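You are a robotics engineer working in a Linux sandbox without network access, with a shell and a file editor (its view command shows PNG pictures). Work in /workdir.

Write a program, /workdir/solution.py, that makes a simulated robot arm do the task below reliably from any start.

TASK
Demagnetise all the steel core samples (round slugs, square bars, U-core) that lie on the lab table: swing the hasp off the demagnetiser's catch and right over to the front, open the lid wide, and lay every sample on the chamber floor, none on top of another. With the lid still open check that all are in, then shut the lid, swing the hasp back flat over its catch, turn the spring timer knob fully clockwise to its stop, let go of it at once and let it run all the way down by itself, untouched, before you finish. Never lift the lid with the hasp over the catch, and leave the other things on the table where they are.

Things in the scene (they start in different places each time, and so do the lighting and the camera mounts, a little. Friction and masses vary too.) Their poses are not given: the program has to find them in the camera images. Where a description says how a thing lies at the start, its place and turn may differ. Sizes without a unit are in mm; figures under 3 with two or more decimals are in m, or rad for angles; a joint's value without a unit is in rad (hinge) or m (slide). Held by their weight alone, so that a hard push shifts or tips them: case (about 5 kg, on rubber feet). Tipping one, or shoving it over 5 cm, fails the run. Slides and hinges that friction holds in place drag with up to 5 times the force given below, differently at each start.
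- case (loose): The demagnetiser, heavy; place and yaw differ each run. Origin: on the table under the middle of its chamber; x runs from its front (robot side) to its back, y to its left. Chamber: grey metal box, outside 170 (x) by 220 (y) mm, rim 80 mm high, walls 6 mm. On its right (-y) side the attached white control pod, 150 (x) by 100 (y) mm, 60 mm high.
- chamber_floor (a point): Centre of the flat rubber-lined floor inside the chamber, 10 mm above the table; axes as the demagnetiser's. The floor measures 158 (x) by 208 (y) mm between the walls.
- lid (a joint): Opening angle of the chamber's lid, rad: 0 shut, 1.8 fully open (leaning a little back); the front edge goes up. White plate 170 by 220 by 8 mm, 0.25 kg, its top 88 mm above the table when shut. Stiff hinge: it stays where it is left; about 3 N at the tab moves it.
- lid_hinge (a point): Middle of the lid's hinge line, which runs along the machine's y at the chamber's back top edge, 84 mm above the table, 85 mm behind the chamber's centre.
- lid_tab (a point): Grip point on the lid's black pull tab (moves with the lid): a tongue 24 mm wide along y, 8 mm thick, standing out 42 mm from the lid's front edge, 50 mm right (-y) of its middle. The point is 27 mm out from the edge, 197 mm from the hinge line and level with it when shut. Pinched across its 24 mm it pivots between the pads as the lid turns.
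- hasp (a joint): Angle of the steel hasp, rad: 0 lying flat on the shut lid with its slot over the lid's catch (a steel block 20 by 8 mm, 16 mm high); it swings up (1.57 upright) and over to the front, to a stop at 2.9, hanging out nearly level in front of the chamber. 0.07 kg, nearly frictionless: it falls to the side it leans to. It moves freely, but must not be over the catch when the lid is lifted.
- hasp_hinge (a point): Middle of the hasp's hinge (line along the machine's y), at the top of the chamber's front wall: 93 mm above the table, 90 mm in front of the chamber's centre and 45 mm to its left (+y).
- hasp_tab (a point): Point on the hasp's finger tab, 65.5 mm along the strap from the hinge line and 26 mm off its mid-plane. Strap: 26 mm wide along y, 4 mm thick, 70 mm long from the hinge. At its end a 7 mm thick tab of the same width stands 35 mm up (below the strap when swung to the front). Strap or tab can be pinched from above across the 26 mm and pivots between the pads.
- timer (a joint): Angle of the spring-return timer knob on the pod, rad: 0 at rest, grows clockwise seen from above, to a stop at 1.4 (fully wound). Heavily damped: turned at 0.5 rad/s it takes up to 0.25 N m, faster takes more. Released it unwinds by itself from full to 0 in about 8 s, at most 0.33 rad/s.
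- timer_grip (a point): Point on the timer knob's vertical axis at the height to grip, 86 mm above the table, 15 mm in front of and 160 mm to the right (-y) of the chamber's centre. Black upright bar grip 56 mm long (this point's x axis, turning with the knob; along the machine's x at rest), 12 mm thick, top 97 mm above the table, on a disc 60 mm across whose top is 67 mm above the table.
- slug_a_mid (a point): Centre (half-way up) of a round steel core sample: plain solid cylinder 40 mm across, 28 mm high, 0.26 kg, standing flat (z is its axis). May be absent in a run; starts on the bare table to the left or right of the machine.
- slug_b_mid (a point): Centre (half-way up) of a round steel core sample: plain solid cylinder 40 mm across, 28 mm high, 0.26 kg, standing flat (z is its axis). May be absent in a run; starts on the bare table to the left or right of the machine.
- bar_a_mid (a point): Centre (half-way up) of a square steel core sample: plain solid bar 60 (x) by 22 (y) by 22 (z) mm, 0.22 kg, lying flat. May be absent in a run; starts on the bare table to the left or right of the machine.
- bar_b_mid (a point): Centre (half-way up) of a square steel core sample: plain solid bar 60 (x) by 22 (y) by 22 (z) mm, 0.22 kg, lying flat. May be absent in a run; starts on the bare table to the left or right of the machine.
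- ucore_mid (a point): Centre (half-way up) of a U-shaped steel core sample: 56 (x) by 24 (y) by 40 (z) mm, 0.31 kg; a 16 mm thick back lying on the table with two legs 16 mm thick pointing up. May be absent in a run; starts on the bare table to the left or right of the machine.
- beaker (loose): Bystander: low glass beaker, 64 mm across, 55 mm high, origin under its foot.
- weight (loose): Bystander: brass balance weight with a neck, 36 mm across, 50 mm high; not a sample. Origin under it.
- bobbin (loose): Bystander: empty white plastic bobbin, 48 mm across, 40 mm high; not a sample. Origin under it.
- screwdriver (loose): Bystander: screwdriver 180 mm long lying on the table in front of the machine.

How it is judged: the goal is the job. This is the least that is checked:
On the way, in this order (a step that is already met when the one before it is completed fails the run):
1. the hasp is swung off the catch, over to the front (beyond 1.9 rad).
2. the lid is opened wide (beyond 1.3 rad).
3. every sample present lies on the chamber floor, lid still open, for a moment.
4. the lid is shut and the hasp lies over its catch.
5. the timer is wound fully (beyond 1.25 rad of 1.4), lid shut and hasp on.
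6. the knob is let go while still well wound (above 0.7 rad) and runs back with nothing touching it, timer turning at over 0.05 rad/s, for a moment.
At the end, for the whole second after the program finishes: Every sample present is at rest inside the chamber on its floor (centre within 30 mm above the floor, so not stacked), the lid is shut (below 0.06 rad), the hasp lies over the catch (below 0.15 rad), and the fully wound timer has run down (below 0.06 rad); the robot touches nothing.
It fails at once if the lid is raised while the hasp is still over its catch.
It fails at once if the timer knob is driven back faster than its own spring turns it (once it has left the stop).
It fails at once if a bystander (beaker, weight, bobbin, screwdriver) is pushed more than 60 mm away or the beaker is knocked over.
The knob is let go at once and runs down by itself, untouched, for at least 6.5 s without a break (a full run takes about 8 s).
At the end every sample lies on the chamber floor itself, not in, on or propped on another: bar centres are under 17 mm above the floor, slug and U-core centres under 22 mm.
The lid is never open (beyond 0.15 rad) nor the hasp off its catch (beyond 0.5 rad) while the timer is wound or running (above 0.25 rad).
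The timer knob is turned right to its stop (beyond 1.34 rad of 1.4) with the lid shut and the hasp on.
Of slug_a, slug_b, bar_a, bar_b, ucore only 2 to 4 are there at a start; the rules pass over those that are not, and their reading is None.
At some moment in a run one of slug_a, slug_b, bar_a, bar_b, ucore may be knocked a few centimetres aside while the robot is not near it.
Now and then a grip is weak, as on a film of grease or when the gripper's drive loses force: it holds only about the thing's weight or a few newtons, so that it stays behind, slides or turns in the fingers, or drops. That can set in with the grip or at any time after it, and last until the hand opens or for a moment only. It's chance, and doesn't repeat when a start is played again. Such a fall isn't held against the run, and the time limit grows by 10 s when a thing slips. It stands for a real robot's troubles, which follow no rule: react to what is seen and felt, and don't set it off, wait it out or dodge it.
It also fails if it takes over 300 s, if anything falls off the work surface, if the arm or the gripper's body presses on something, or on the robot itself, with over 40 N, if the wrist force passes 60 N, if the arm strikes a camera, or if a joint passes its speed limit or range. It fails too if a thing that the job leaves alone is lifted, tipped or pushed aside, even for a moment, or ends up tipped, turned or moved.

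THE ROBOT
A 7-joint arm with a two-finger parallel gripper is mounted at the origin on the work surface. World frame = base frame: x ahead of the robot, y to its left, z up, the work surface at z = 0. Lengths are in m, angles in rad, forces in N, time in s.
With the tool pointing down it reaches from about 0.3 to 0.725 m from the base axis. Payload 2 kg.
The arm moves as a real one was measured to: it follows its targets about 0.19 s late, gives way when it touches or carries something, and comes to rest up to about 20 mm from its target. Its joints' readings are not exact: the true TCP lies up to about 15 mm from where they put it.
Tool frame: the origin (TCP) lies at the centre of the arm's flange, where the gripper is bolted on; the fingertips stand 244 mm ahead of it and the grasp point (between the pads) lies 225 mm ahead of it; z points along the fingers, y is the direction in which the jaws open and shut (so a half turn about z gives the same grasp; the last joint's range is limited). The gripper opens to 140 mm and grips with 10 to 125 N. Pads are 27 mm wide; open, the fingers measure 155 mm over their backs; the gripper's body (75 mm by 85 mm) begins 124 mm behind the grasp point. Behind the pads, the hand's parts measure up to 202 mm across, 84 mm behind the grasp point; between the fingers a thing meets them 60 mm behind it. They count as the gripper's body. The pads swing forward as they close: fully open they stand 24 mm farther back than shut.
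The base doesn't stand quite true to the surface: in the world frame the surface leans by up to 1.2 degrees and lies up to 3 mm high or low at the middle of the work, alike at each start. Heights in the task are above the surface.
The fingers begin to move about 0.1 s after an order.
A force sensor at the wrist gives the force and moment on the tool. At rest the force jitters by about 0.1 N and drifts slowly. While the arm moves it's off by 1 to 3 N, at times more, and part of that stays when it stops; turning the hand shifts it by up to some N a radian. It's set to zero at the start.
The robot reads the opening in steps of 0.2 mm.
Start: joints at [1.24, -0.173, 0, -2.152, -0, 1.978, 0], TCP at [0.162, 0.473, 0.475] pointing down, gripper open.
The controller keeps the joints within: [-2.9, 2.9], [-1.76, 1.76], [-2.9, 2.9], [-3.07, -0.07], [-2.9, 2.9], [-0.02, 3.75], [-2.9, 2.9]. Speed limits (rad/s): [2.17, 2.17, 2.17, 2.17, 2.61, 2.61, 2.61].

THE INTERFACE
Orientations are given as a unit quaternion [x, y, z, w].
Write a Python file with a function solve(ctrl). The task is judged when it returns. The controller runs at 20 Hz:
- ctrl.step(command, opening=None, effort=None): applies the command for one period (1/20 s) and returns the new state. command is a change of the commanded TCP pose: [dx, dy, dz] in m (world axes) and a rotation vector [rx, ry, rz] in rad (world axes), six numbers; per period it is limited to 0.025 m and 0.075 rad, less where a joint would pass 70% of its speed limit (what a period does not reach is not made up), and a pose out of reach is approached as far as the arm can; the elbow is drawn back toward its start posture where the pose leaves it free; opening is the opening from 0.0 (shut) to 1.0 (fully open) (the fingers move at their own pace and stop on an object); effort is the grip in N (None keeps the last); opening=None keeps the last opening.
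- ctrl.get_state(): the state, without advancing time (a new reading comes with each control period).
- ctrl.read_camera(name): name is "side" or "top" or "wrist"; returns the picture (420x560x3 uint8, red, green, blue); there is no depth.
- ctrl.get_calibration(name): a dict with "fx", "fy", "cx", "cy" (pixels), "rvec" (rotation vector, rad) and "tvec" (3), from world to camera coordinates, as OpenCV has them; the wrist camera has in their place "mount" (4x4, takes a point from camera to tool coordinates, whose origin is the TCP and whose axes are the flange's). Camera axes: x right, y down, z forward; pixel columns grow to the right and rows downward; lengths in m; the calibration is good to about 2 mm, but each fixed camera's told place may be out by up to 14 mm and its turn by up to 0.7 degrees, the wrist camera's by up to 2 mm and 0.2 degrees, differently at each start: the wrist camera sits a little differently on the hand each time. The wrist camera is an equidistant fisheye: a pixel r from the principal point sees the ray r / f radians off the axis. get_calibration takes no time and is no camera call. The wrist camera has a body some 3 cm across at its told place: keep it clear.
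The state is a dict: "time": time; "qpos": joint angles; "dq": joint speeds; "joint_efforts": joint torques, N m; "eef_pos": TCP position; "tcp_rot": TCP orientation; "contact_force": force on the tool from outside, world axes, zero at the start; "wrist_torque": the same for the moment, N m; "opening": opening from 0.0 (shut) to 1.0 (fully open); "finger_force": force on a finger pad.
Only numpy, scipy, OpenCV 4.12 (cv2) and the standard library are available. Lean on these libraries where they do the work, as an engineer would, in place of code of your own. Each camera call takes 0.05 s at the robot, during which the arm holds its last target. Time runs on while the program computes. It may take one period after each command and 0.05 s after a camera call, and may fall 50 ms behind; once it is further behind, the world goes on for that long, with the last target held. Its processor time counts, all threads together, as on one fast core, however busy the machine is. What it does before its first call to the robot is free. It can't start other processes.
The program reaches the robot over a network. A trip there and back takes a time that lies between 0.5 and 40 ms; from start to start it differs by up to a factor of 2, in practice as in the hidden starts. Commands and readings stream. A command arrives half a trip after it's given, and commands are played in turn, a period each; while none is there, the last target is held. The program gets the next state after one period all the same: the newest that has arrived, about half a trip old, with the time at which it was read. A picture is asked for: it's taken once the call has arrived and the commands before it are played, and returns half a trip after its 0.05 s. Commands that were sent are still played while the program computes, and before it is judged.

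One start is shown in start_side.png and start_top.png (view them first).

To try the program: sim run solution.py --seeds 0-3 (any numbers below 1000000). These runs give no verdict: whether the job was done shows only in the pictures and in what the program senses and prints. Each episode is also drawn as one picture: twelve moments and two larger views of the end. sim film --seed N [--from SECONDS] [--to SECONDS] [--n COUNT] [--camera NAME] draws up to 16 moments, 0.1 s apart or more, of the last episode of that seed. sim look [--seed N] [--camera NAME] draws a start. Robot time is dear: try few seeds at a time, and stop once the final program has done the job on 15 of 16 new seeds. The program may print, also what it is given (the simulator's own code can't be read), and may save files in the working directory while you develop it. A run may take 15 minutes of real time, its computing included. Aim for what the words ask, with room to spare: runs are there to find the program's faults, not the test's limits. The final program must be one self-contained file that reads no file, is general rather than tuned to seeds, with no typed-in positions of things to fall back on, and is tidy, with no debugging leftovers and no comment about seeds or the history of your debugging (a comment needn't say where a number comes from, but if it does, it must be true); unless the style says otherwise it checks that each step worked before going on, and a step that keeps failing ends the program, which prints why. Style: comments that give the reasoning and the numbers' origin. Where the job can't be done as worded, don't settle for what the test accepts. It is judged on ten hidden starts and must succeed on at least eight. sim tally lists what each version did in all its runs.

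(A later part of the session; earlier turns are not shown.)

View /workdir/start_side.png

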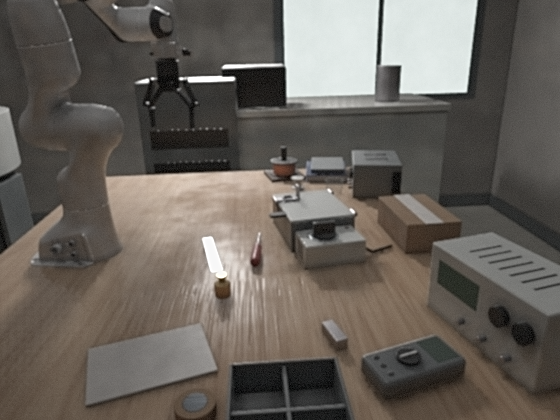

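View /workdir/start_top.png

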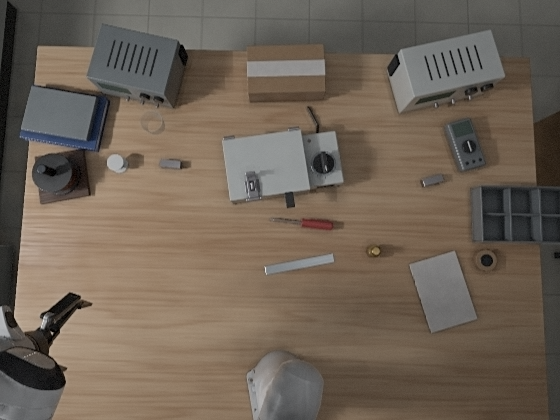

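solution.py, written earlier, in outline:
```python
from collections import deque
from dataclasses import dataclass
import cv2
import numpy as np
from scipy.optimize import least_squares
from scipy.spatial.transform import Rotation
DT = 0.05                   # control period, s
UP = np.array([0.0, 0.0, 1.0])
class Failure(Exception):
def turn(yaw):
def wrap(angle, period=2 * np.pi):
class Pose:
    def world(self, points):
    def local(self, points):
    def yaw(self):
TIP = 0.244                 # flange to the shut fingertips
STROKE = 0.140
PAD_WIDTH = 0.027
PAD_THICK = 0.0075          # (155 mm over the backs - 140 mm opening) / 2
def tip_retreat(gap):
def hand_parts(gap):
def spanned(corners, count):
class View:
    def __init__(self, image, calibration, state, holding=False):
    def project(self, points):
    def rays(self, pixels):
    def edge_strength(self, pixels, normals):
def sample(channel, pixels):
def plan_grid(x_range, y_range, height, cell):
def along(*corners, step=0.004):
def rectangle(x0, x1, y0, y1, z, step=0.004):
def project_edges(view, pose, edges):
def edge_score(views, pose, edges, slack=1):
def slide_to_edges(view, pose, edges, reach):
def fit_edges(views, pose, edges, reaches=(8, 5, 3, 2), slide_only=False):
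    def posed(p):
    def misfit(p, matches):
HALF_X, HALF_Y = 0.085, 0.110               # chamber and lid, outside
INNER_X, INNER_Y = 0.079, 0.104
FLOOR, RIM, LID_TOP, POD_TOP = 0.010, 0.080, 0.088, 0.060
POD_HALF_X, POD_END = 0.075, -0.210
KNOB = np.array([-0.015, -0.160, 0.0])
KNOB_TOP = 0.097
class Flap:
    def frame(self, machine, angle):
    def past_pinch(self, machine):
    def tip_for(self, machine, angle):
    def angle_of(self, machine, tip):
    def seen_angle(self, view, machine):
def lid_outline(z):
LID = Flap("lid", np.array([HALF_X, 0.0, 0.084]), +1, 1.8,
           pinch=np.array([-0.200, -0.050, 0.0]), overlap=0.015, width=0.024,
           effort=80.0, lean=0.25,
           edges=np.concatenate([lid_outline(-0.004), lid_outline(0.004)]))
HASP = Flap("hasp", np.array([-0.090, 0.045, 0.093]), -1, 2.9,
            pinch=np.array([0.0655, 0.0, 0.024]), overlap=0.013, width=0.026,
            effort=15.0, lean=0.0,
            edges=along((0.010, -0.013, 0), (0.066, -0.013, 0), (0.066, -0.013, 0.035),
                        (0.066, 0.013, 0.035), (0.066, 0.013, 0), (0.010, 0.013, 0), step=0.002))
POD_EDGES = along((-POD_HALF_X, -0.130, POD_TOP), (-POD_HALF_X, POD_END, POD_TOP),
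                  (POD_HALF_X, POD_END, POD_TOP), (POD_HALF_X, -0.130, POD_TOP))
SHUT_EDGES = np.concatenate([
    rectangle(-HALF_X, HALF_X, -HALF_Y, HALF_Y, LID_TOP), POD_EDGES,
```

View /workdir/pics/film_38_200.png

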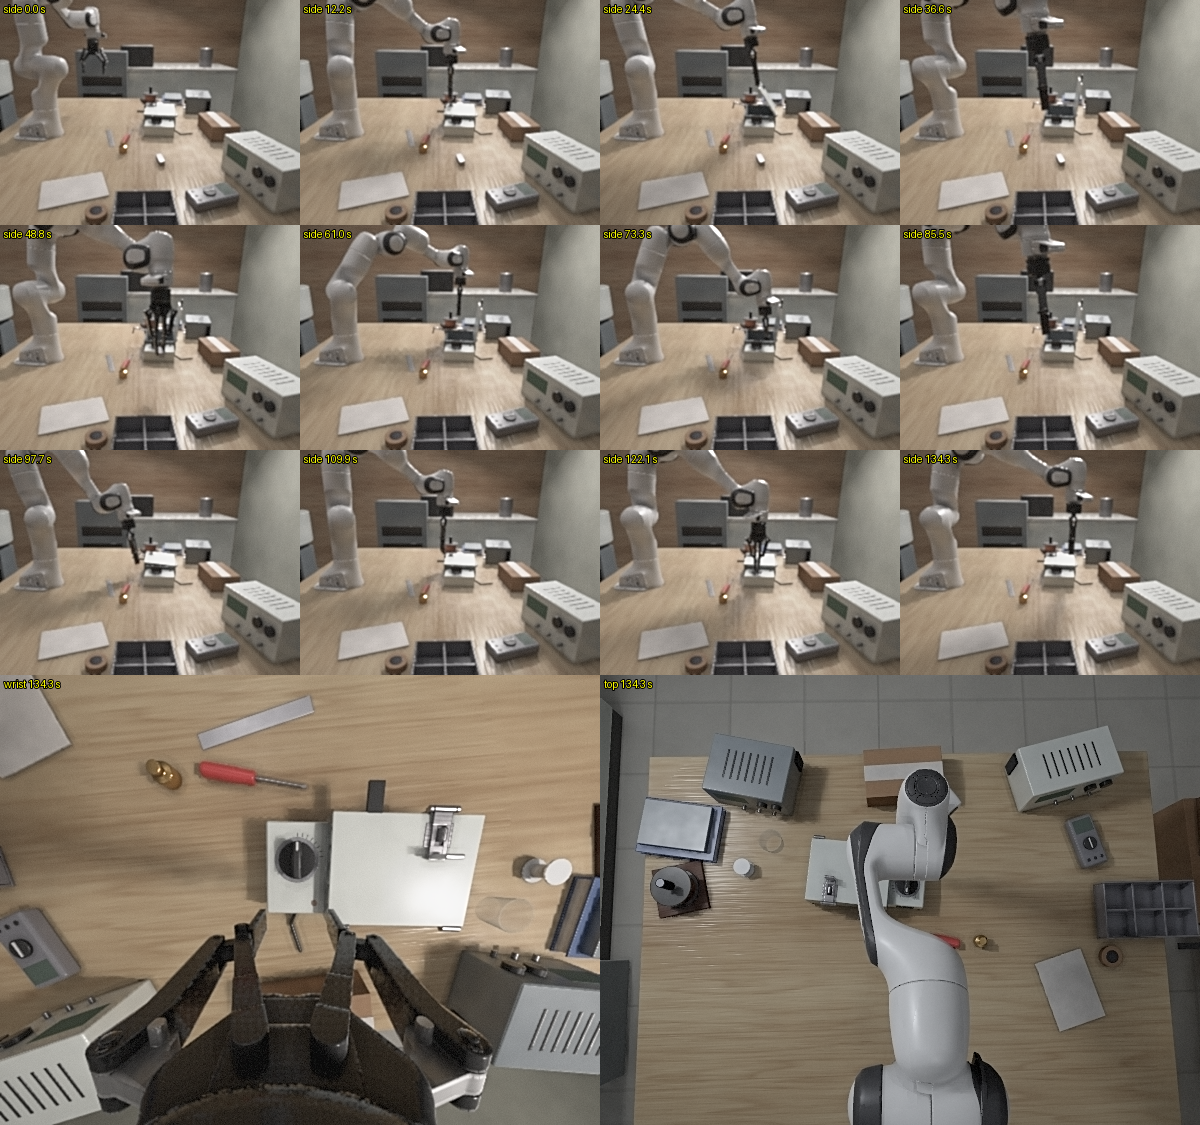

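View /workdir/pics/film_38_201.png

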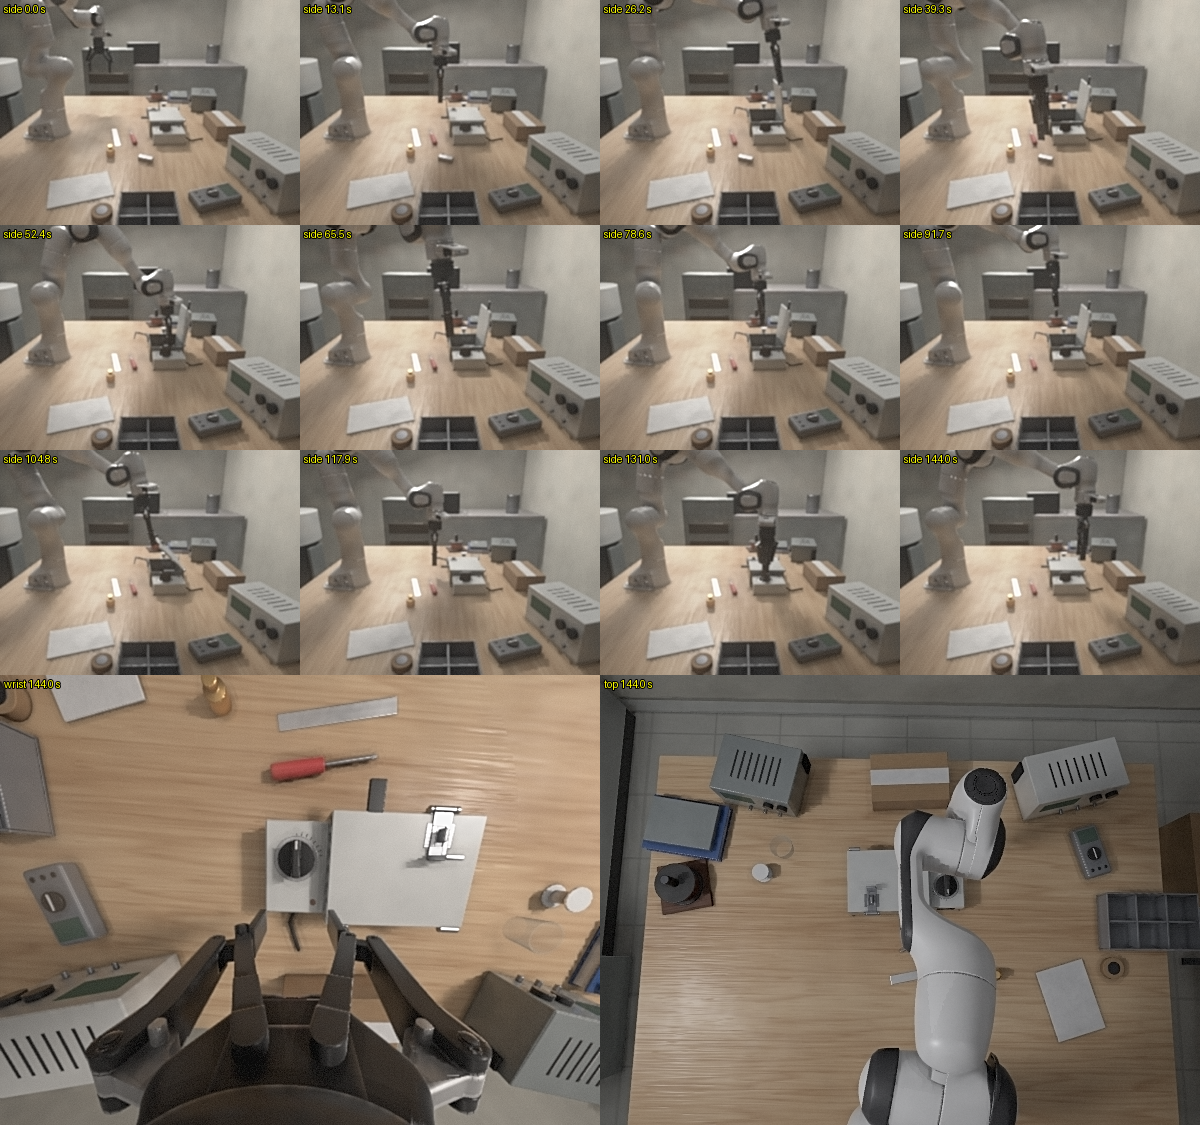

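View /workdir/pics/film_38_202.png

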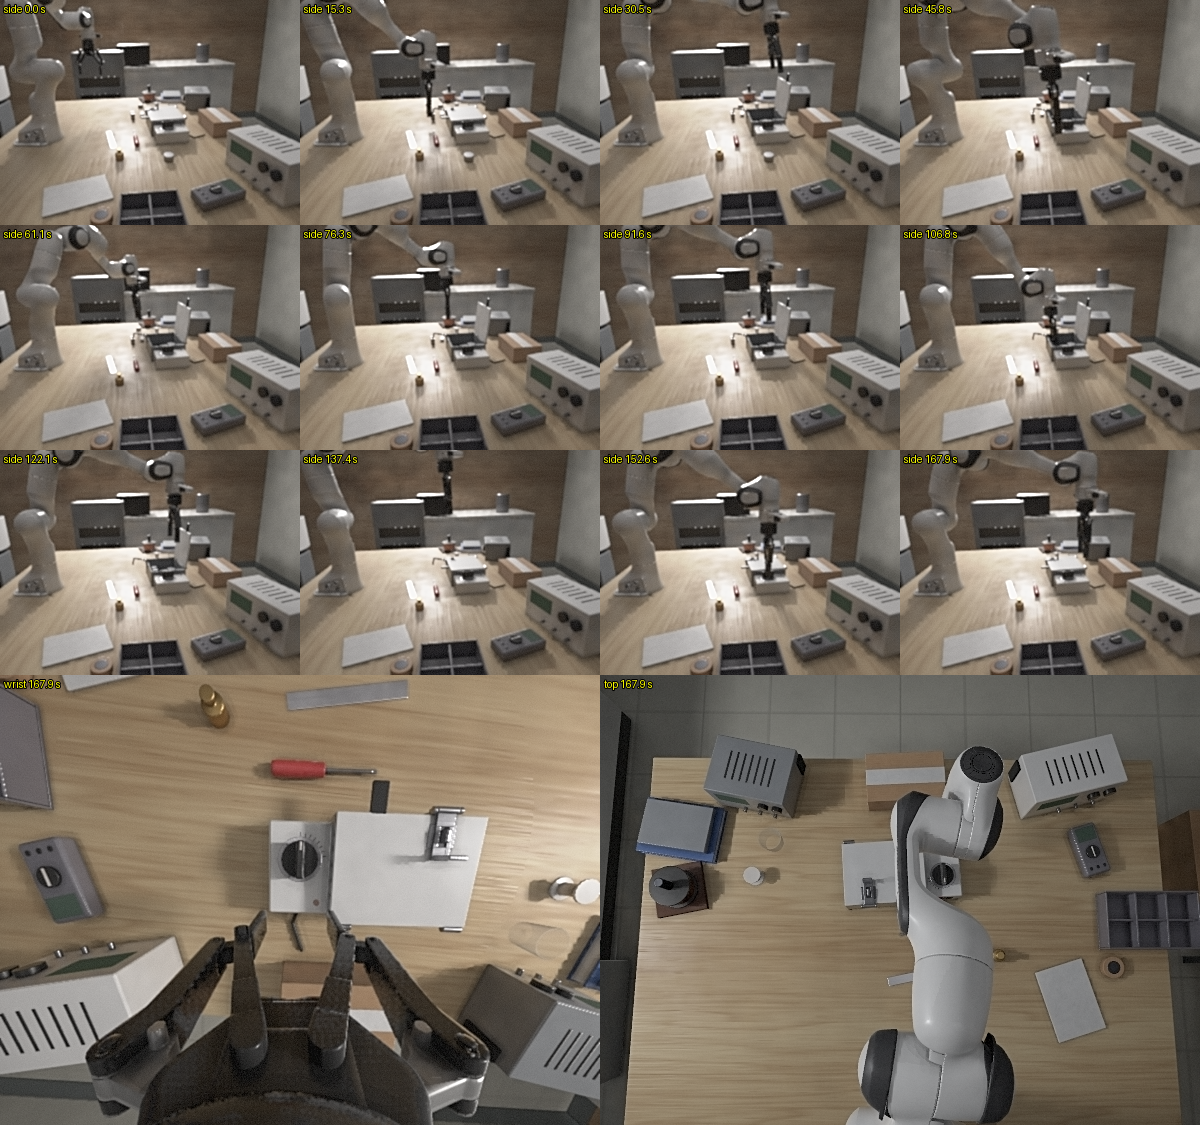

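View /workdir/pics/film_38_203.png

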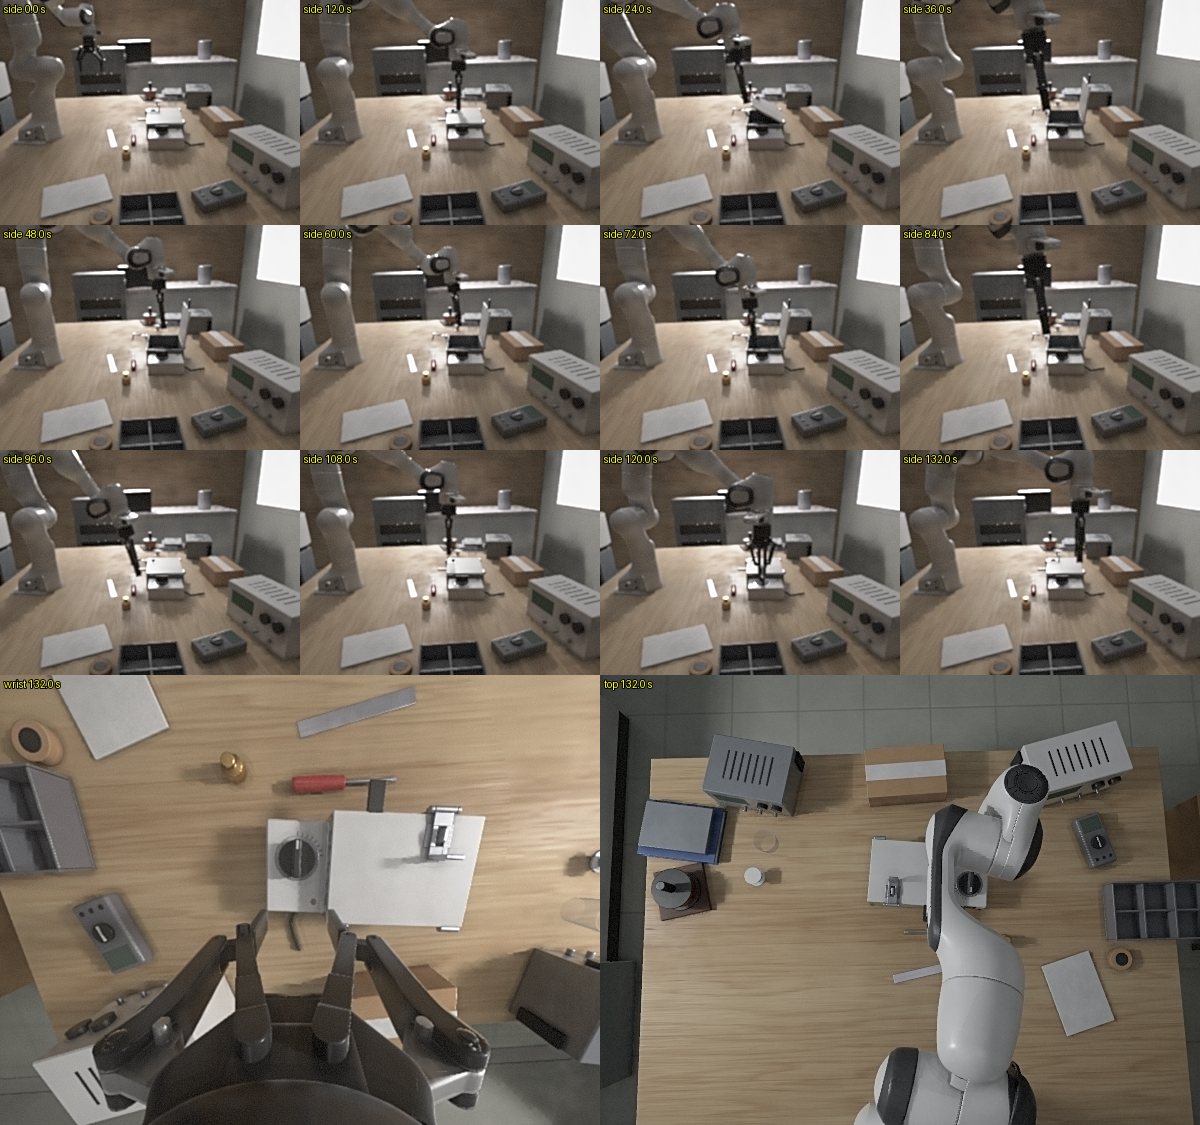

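```bash
cd /workdir && sim film --seed 201 --from 52 --to 84 --n 16 --camera wrist; sim film --seed 202 --from 100 --to 123 --n 8 --camera wrist; sim run solution.py --seeds 204-207
```

```text
picture: /workdir/pics/part_5_201.png
picture: /workdir/pics/part_6_202.png
seed 204: ran (156.75 s, 3.62 s of it while the program computed)
  peaks (forces smoothed over 0.04 s; joint_speed as a share of its limit): {'wrist_N': 16.64, 'joint_speed': 0.59}
  printed:
      8.2 s  machine at [ 0.617 -0.018  0.006], yaw -0.12
     18.8 s  hasp is off, at the front
     31.1 s  lid is at 1.71 rad
     55.5 s  set down a bar
     75.3 s  set down a U-core
     96.0 s  set down a bar
    111.8 s  the table is clear and all 3 samples are in
    125.6 s  lid is at 0.00 rad
    136.4 s  hasp is over its catch
    155.4 s  timer was wound to its stop and has run down
seed 205: ran (133.89 s, 2.8 s of it while the program computed)
  peaks (forces smoothed over 0.04 s; joint_speed as a share of its limit): {'wrist_N': 17.27, 'joint_speed': 0.58}
  printed:
      8.0 s  machine at [0.575 0.003 0.007], yaw -0.13
     17.9 s  hasp is off, at the front
     30.1 s  lid is at 1.69 rad
     54.3 s  set down a slug
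     73.3 s  set down a bar
     88.8 s  the table is clear and all 2 samples are in
    102.6 s  lid is at 0.00 rad
    113.8 s  hasp is over its catch
    132.6 s  timer was wound to its stop and has run down
seed 206: ran (165.36 s, 3.77 s of it while the program computed)
  peaks (forces smoothed over 0.04 s; joint_speed as a share of its limit): {'wrist_N': 15.67, 'joint_speed': 0.53}
  printed:
      7.8 s  machine at [0.551 0.124 0.006], yaw -0.08
     17.5 s  hasp is off, at the front
     29.3 s  lid is at 1.69 rad
     44.5 s  the bar slipped out at -0.06, -0.50, 0.03 from the machine
     52.6 s  the bar slipped out at -0.06, -0.50, 0.03 from the machine
     69.0 s  set down a bar
     88.2 s  set down a U-core
    104.9 s  set down a slug
    120.9 s  the table is clear and all 3 samples are in
    134.7 s  lid is at 0.00 rad
    145.4 s  hasp is over its catch
    164.1 s  timer was wound to its stop and has run down
seed 207: ran (130.83 s, 3.35 s of it while the program computed)
  peaks (forces smoothed over 0.04 s; joint_speed as a share of its limit): {'wrist_N': 16.73, 'joint_speed': 0.54}
  printed:
      8.3 s  machine at [ 0.598 -0.054  0.007], yaw 0.00
     18.1 s  hasp is off, at the front
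     30.3 s  lid is at 1.71 rad
     52.9 s  set down a slug
     69.8 s  set down a slug
     85.8 s  the table is clear and all 2 samples are in
     99.6 s  lid is at 0.00 rad
    110.1 s  hasp is over its catch
    129.5 s  timer was wound to its stop and has run down
seed 204 drawn, picture: /workdir/pics/film_42_204.png
seed 205 drawn, picture: /workdir/pics/film_42_205.png
seed 206 drawn, picture: /workdir/pics/film_42_206.png
seed 207 drawn, picture: /workdir/pics/film_42_207.png
4 run
```

View /workdir/pics/part_5_201.png

View /workdir/pics/part_6_202.png

```bash
cd /workdir && cat > ends.py <<'E'
import sys,glob,cv2,numpy as np
rows=[cv2.imread(sorted(glob.glob(f'pics/film_*_{s}.png'))[-1])[675:] for s in sys.argv[1:]]
cv2.imwrite('m.png',np.vstack(rows))
E
python3 ends.py 204 205 206 207; sim film --seed 206 --from 41 --to 62 --n 16 --camera wrist
```

View /workdir/m.png

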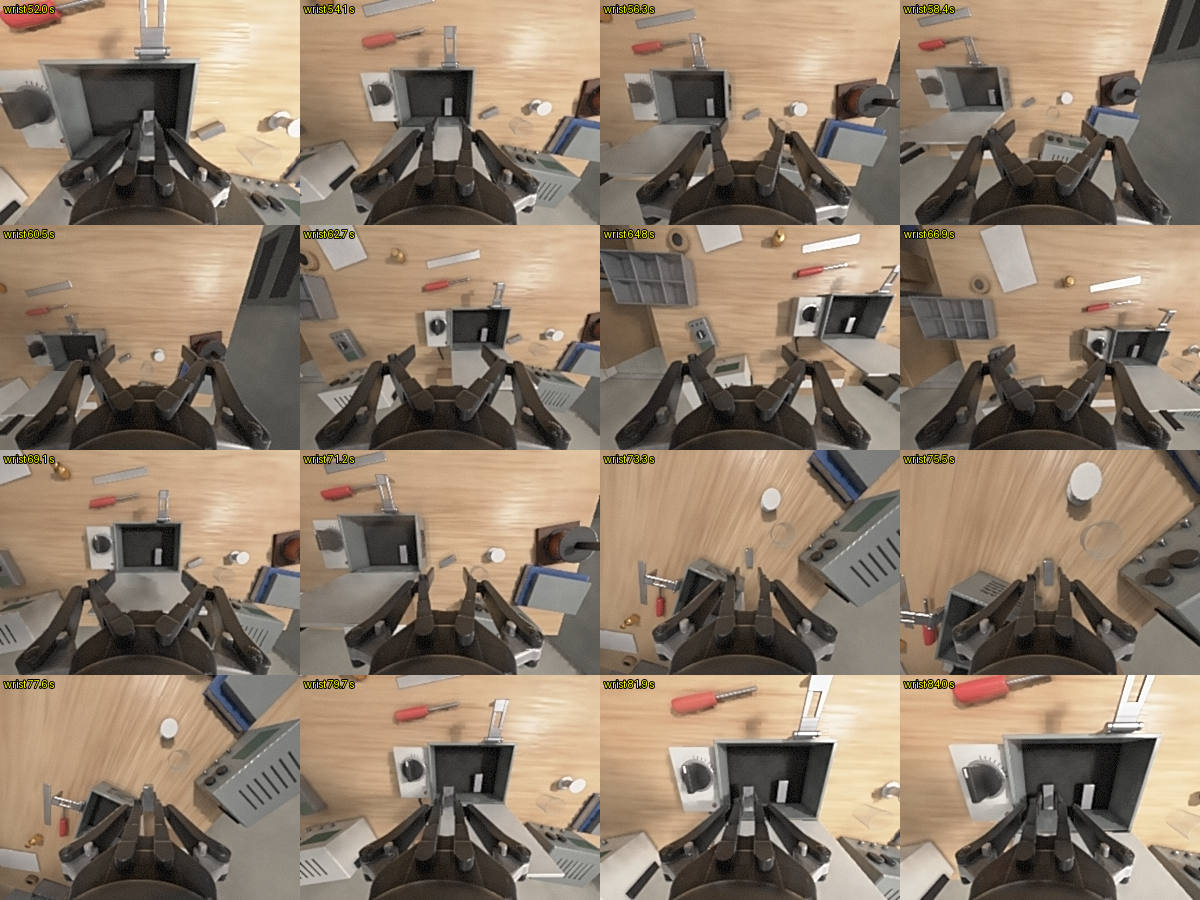

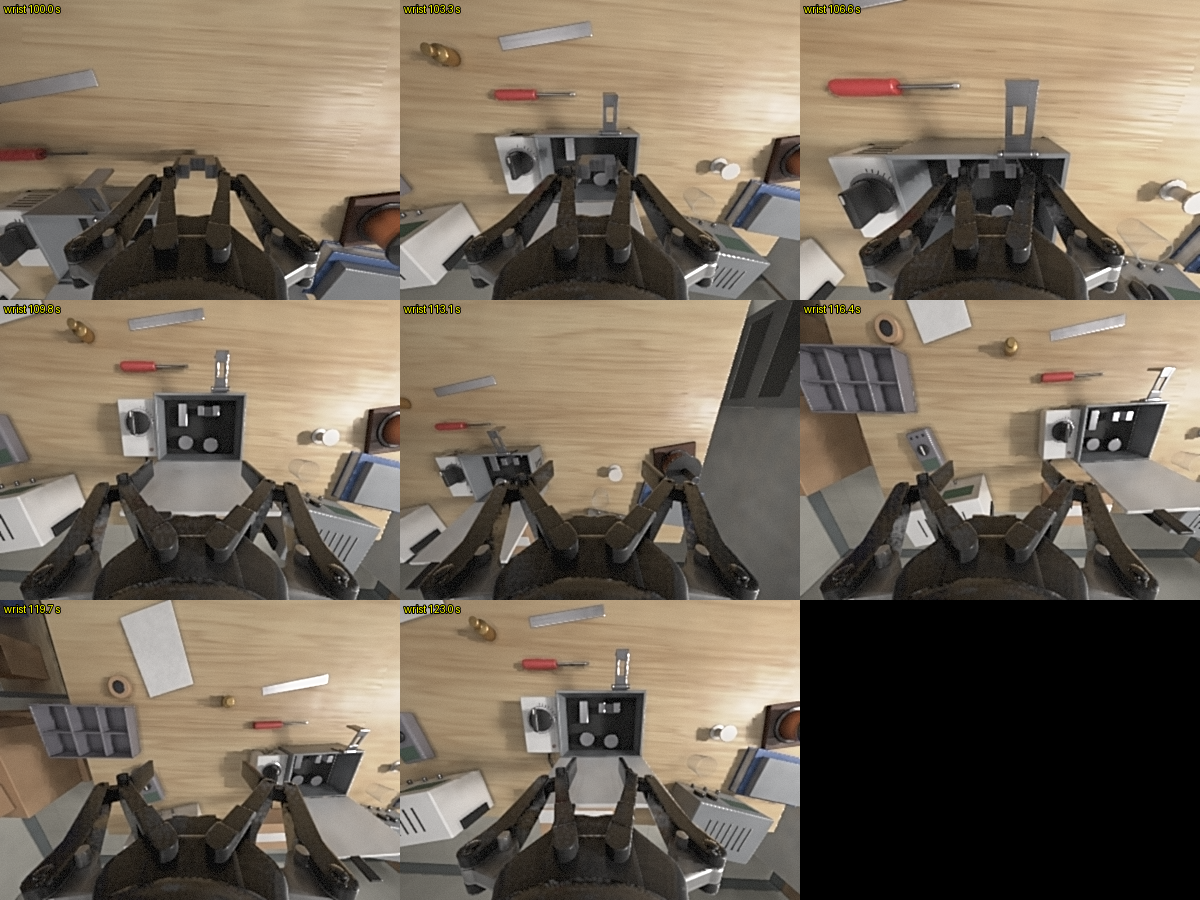

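```text
picture: /workdir/pics/part_7_206.png
```

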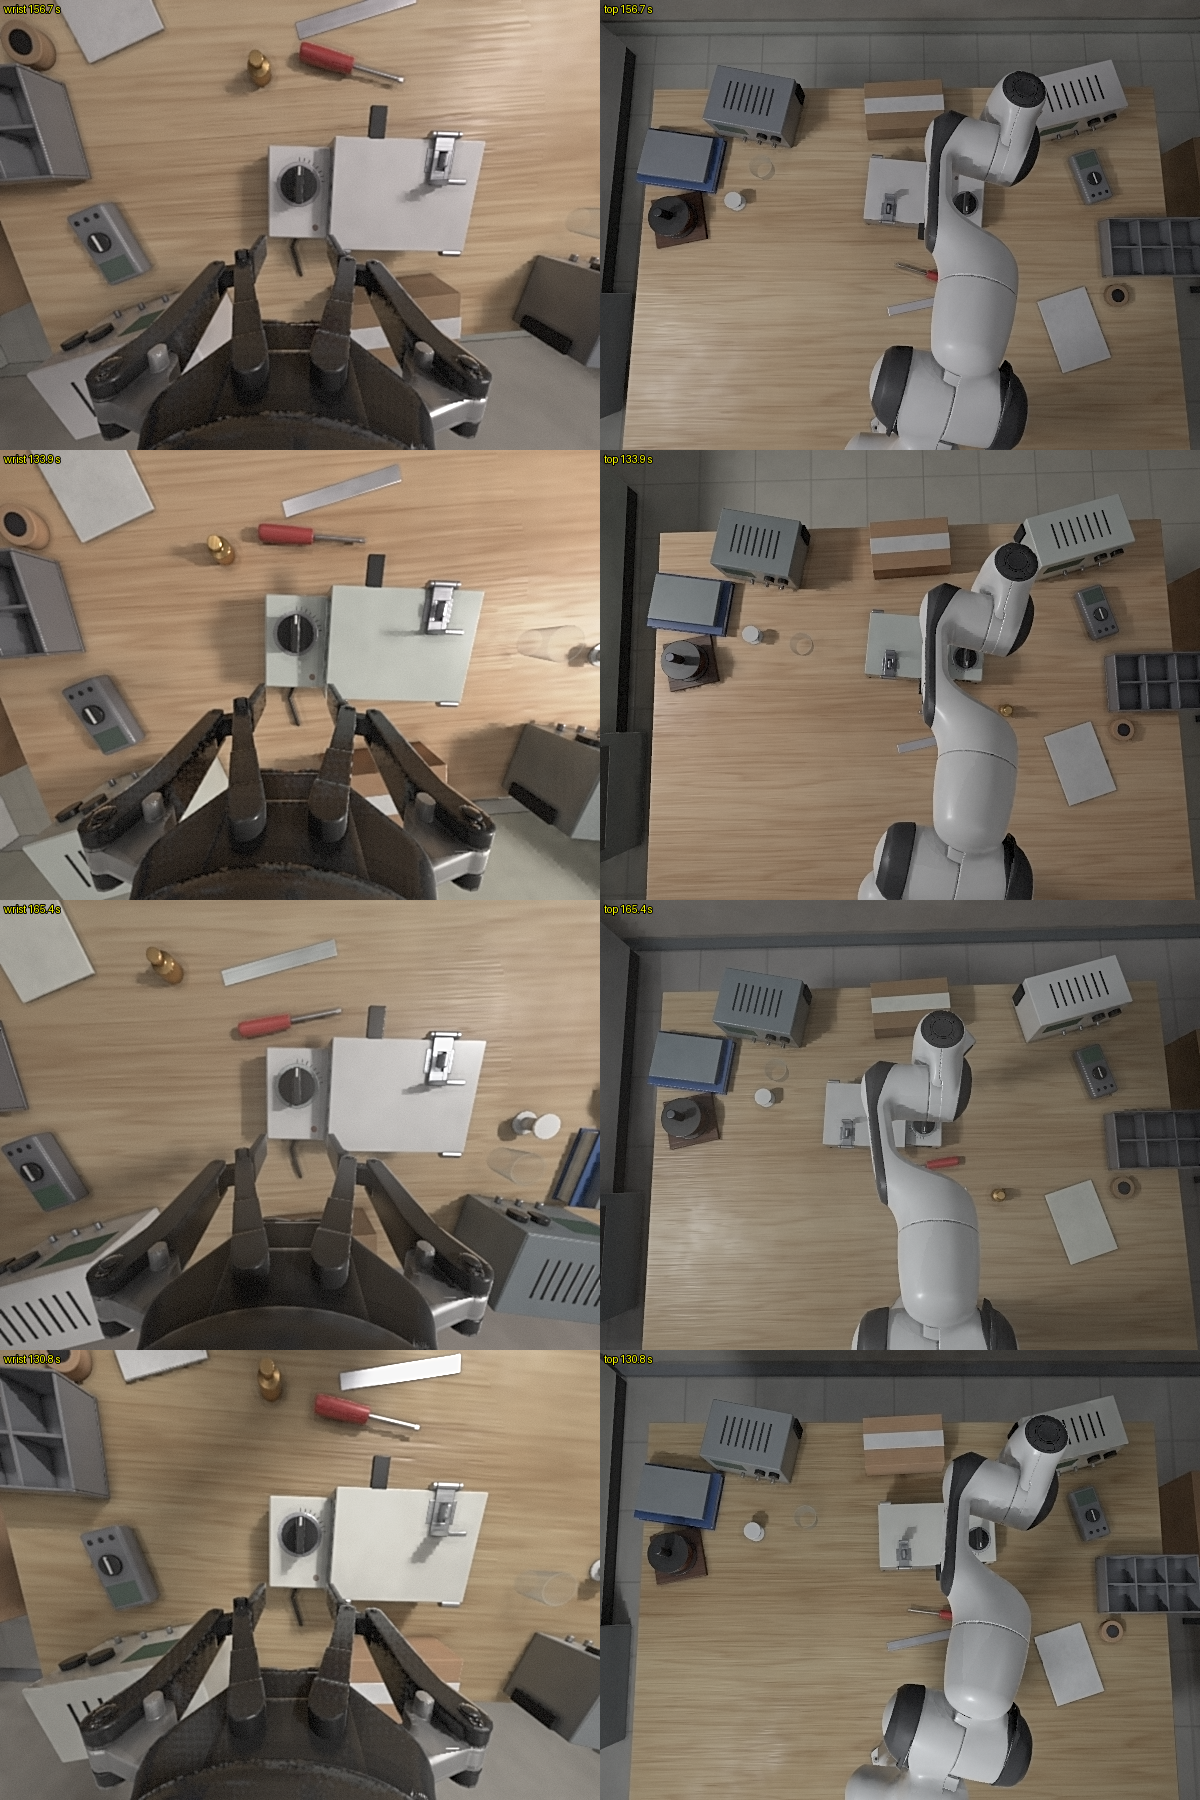

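```bash
cd /workdir && cat > t20.py <<'E'
from solution import *
m=Pose(np.array([.57,.049,.006]),turn(0.01))
np.set_printoptions(linewidth=200,precision=0,suppress=True)
for sh in SHAPES[:3]:
  print(sh.kind,'worst clearance over yaw (mm): rows y, cols x')
  for y in (.15,.16,.17,.18,.2,.22,-.25,-.27):
    print(y,np.array([min(plan_grasp(Thing(sh,m.world([x,y,0]),a),m,1.71,lambda p:np.full(len(p),.1),[]).clearance for a in np.arange(0,np.pi,np.pi/(1 if sh.round else 12)))*1e3 for x in (-.06,-.02,.02,.05,.08,.11)]))
E
python3 t20.py; cat dev.py | head -60
```

View /workdir/pics/part_7_206.png

```text
slug worst clearance over yaw (mm): rows y, cols x
0.15 [19. 26. 17. 17. 17. 10.]
0.16 [19. 27. 27. 27. 24. 13.]
0.17 [19. 24. 24. 24. 21. 21.]
0.18 [27. 22. 22. 22. 27. 25.]
0.2 [27. 27. 27. 20. 18. 20.]
0.22 [47. 47. 41. 31. 29. 29.]
-0.25 [24. 26. 26. 26. 18. 26.]
-0.27 [20. 18. 18. 18. 18. 20.]
bar worst clearance over yaw (mm): rows y, cols x
0.15 [ -4. -11. -11. -11. -26. -11.]
0.16 [  3.  -1.  -1.  -2. -10.  -5.]
0.17 [14.  7.  7.  0. -0. -5.]
0.18 [14. 14. 14.  4.  8.  1.]
0.2 [31. 31. 21. 12.  4.  1.]
0.22 [50. 50. 34. 26. 20. 19.]
-0.25 [ 6.  1.  6.  6.  6. 13.]
-0.27 [15. 15. 15. 15. 15. 21.]
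U-core worst clearance over yaw (mm): rows y, cols x
0.15 [ -6. -13. -13. -11. -19.  -9.]
0.16 [-3. -3. -3. -9. -9. -5.]
0.17 [ 7.  7.  7.  1.  1. -5.]
0.18 [16. 16. 16.  9.  8.  2.]
0.2 [17. 17. 17. 12.  3.  1.]
0.22 [36. 36. 34. 26. 20. 19.]
-0.25 [ 7.  1.  1.  1.  7. 12.]
-0.27 [12. 12. 12. 13. 13. 15.]

# ---- development harness (not part of the solution)
import pickle as _pk, sys as _sys, time as _time, traceback as _tb, hashlib as _h
np.set_printoptions(precision=4,suppress=True,linewidth=170)
_solve=solve
class _Rec:
    def __init__(s,c): s.c=c; s.D=dict(cal={n:c.get_calibration(n) for n in('top','side','wrist')},shots=[],log=[])
    def step(s,cmd,opening=None,effort=None):
        st=s.c.step(cmd,opening=opening,effort=effort)
        f=_sys._getframe(1); a=f.f_locals.get('self')
        s.D['log'].append((a.goal.copy(),a.trim.copy(),st,f.f_back.f_code.co_name,opening)); return st
    def get_state(s): return s.c.get_state()
    def get_calibration(s,n): return s.c.get_calibration(n)
    def read_camera(s,n):
        im=s.c.read_camera(n); s.D['shots'].append((n,im,s.c.get_state())); return im
def solve(ctrl):
    r=_Rec(ctrl)
    try: _solve(r)
    except Exception: print(_tb.format_exc())
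    tag='%d'%(abs(r.D['cal']['top']['tvec'][0])*1e7%1e5)
    print('REC',tag); _pk.dump(r.D,open('/workdir/d/r%s.pk'%tag,'wb'))
```

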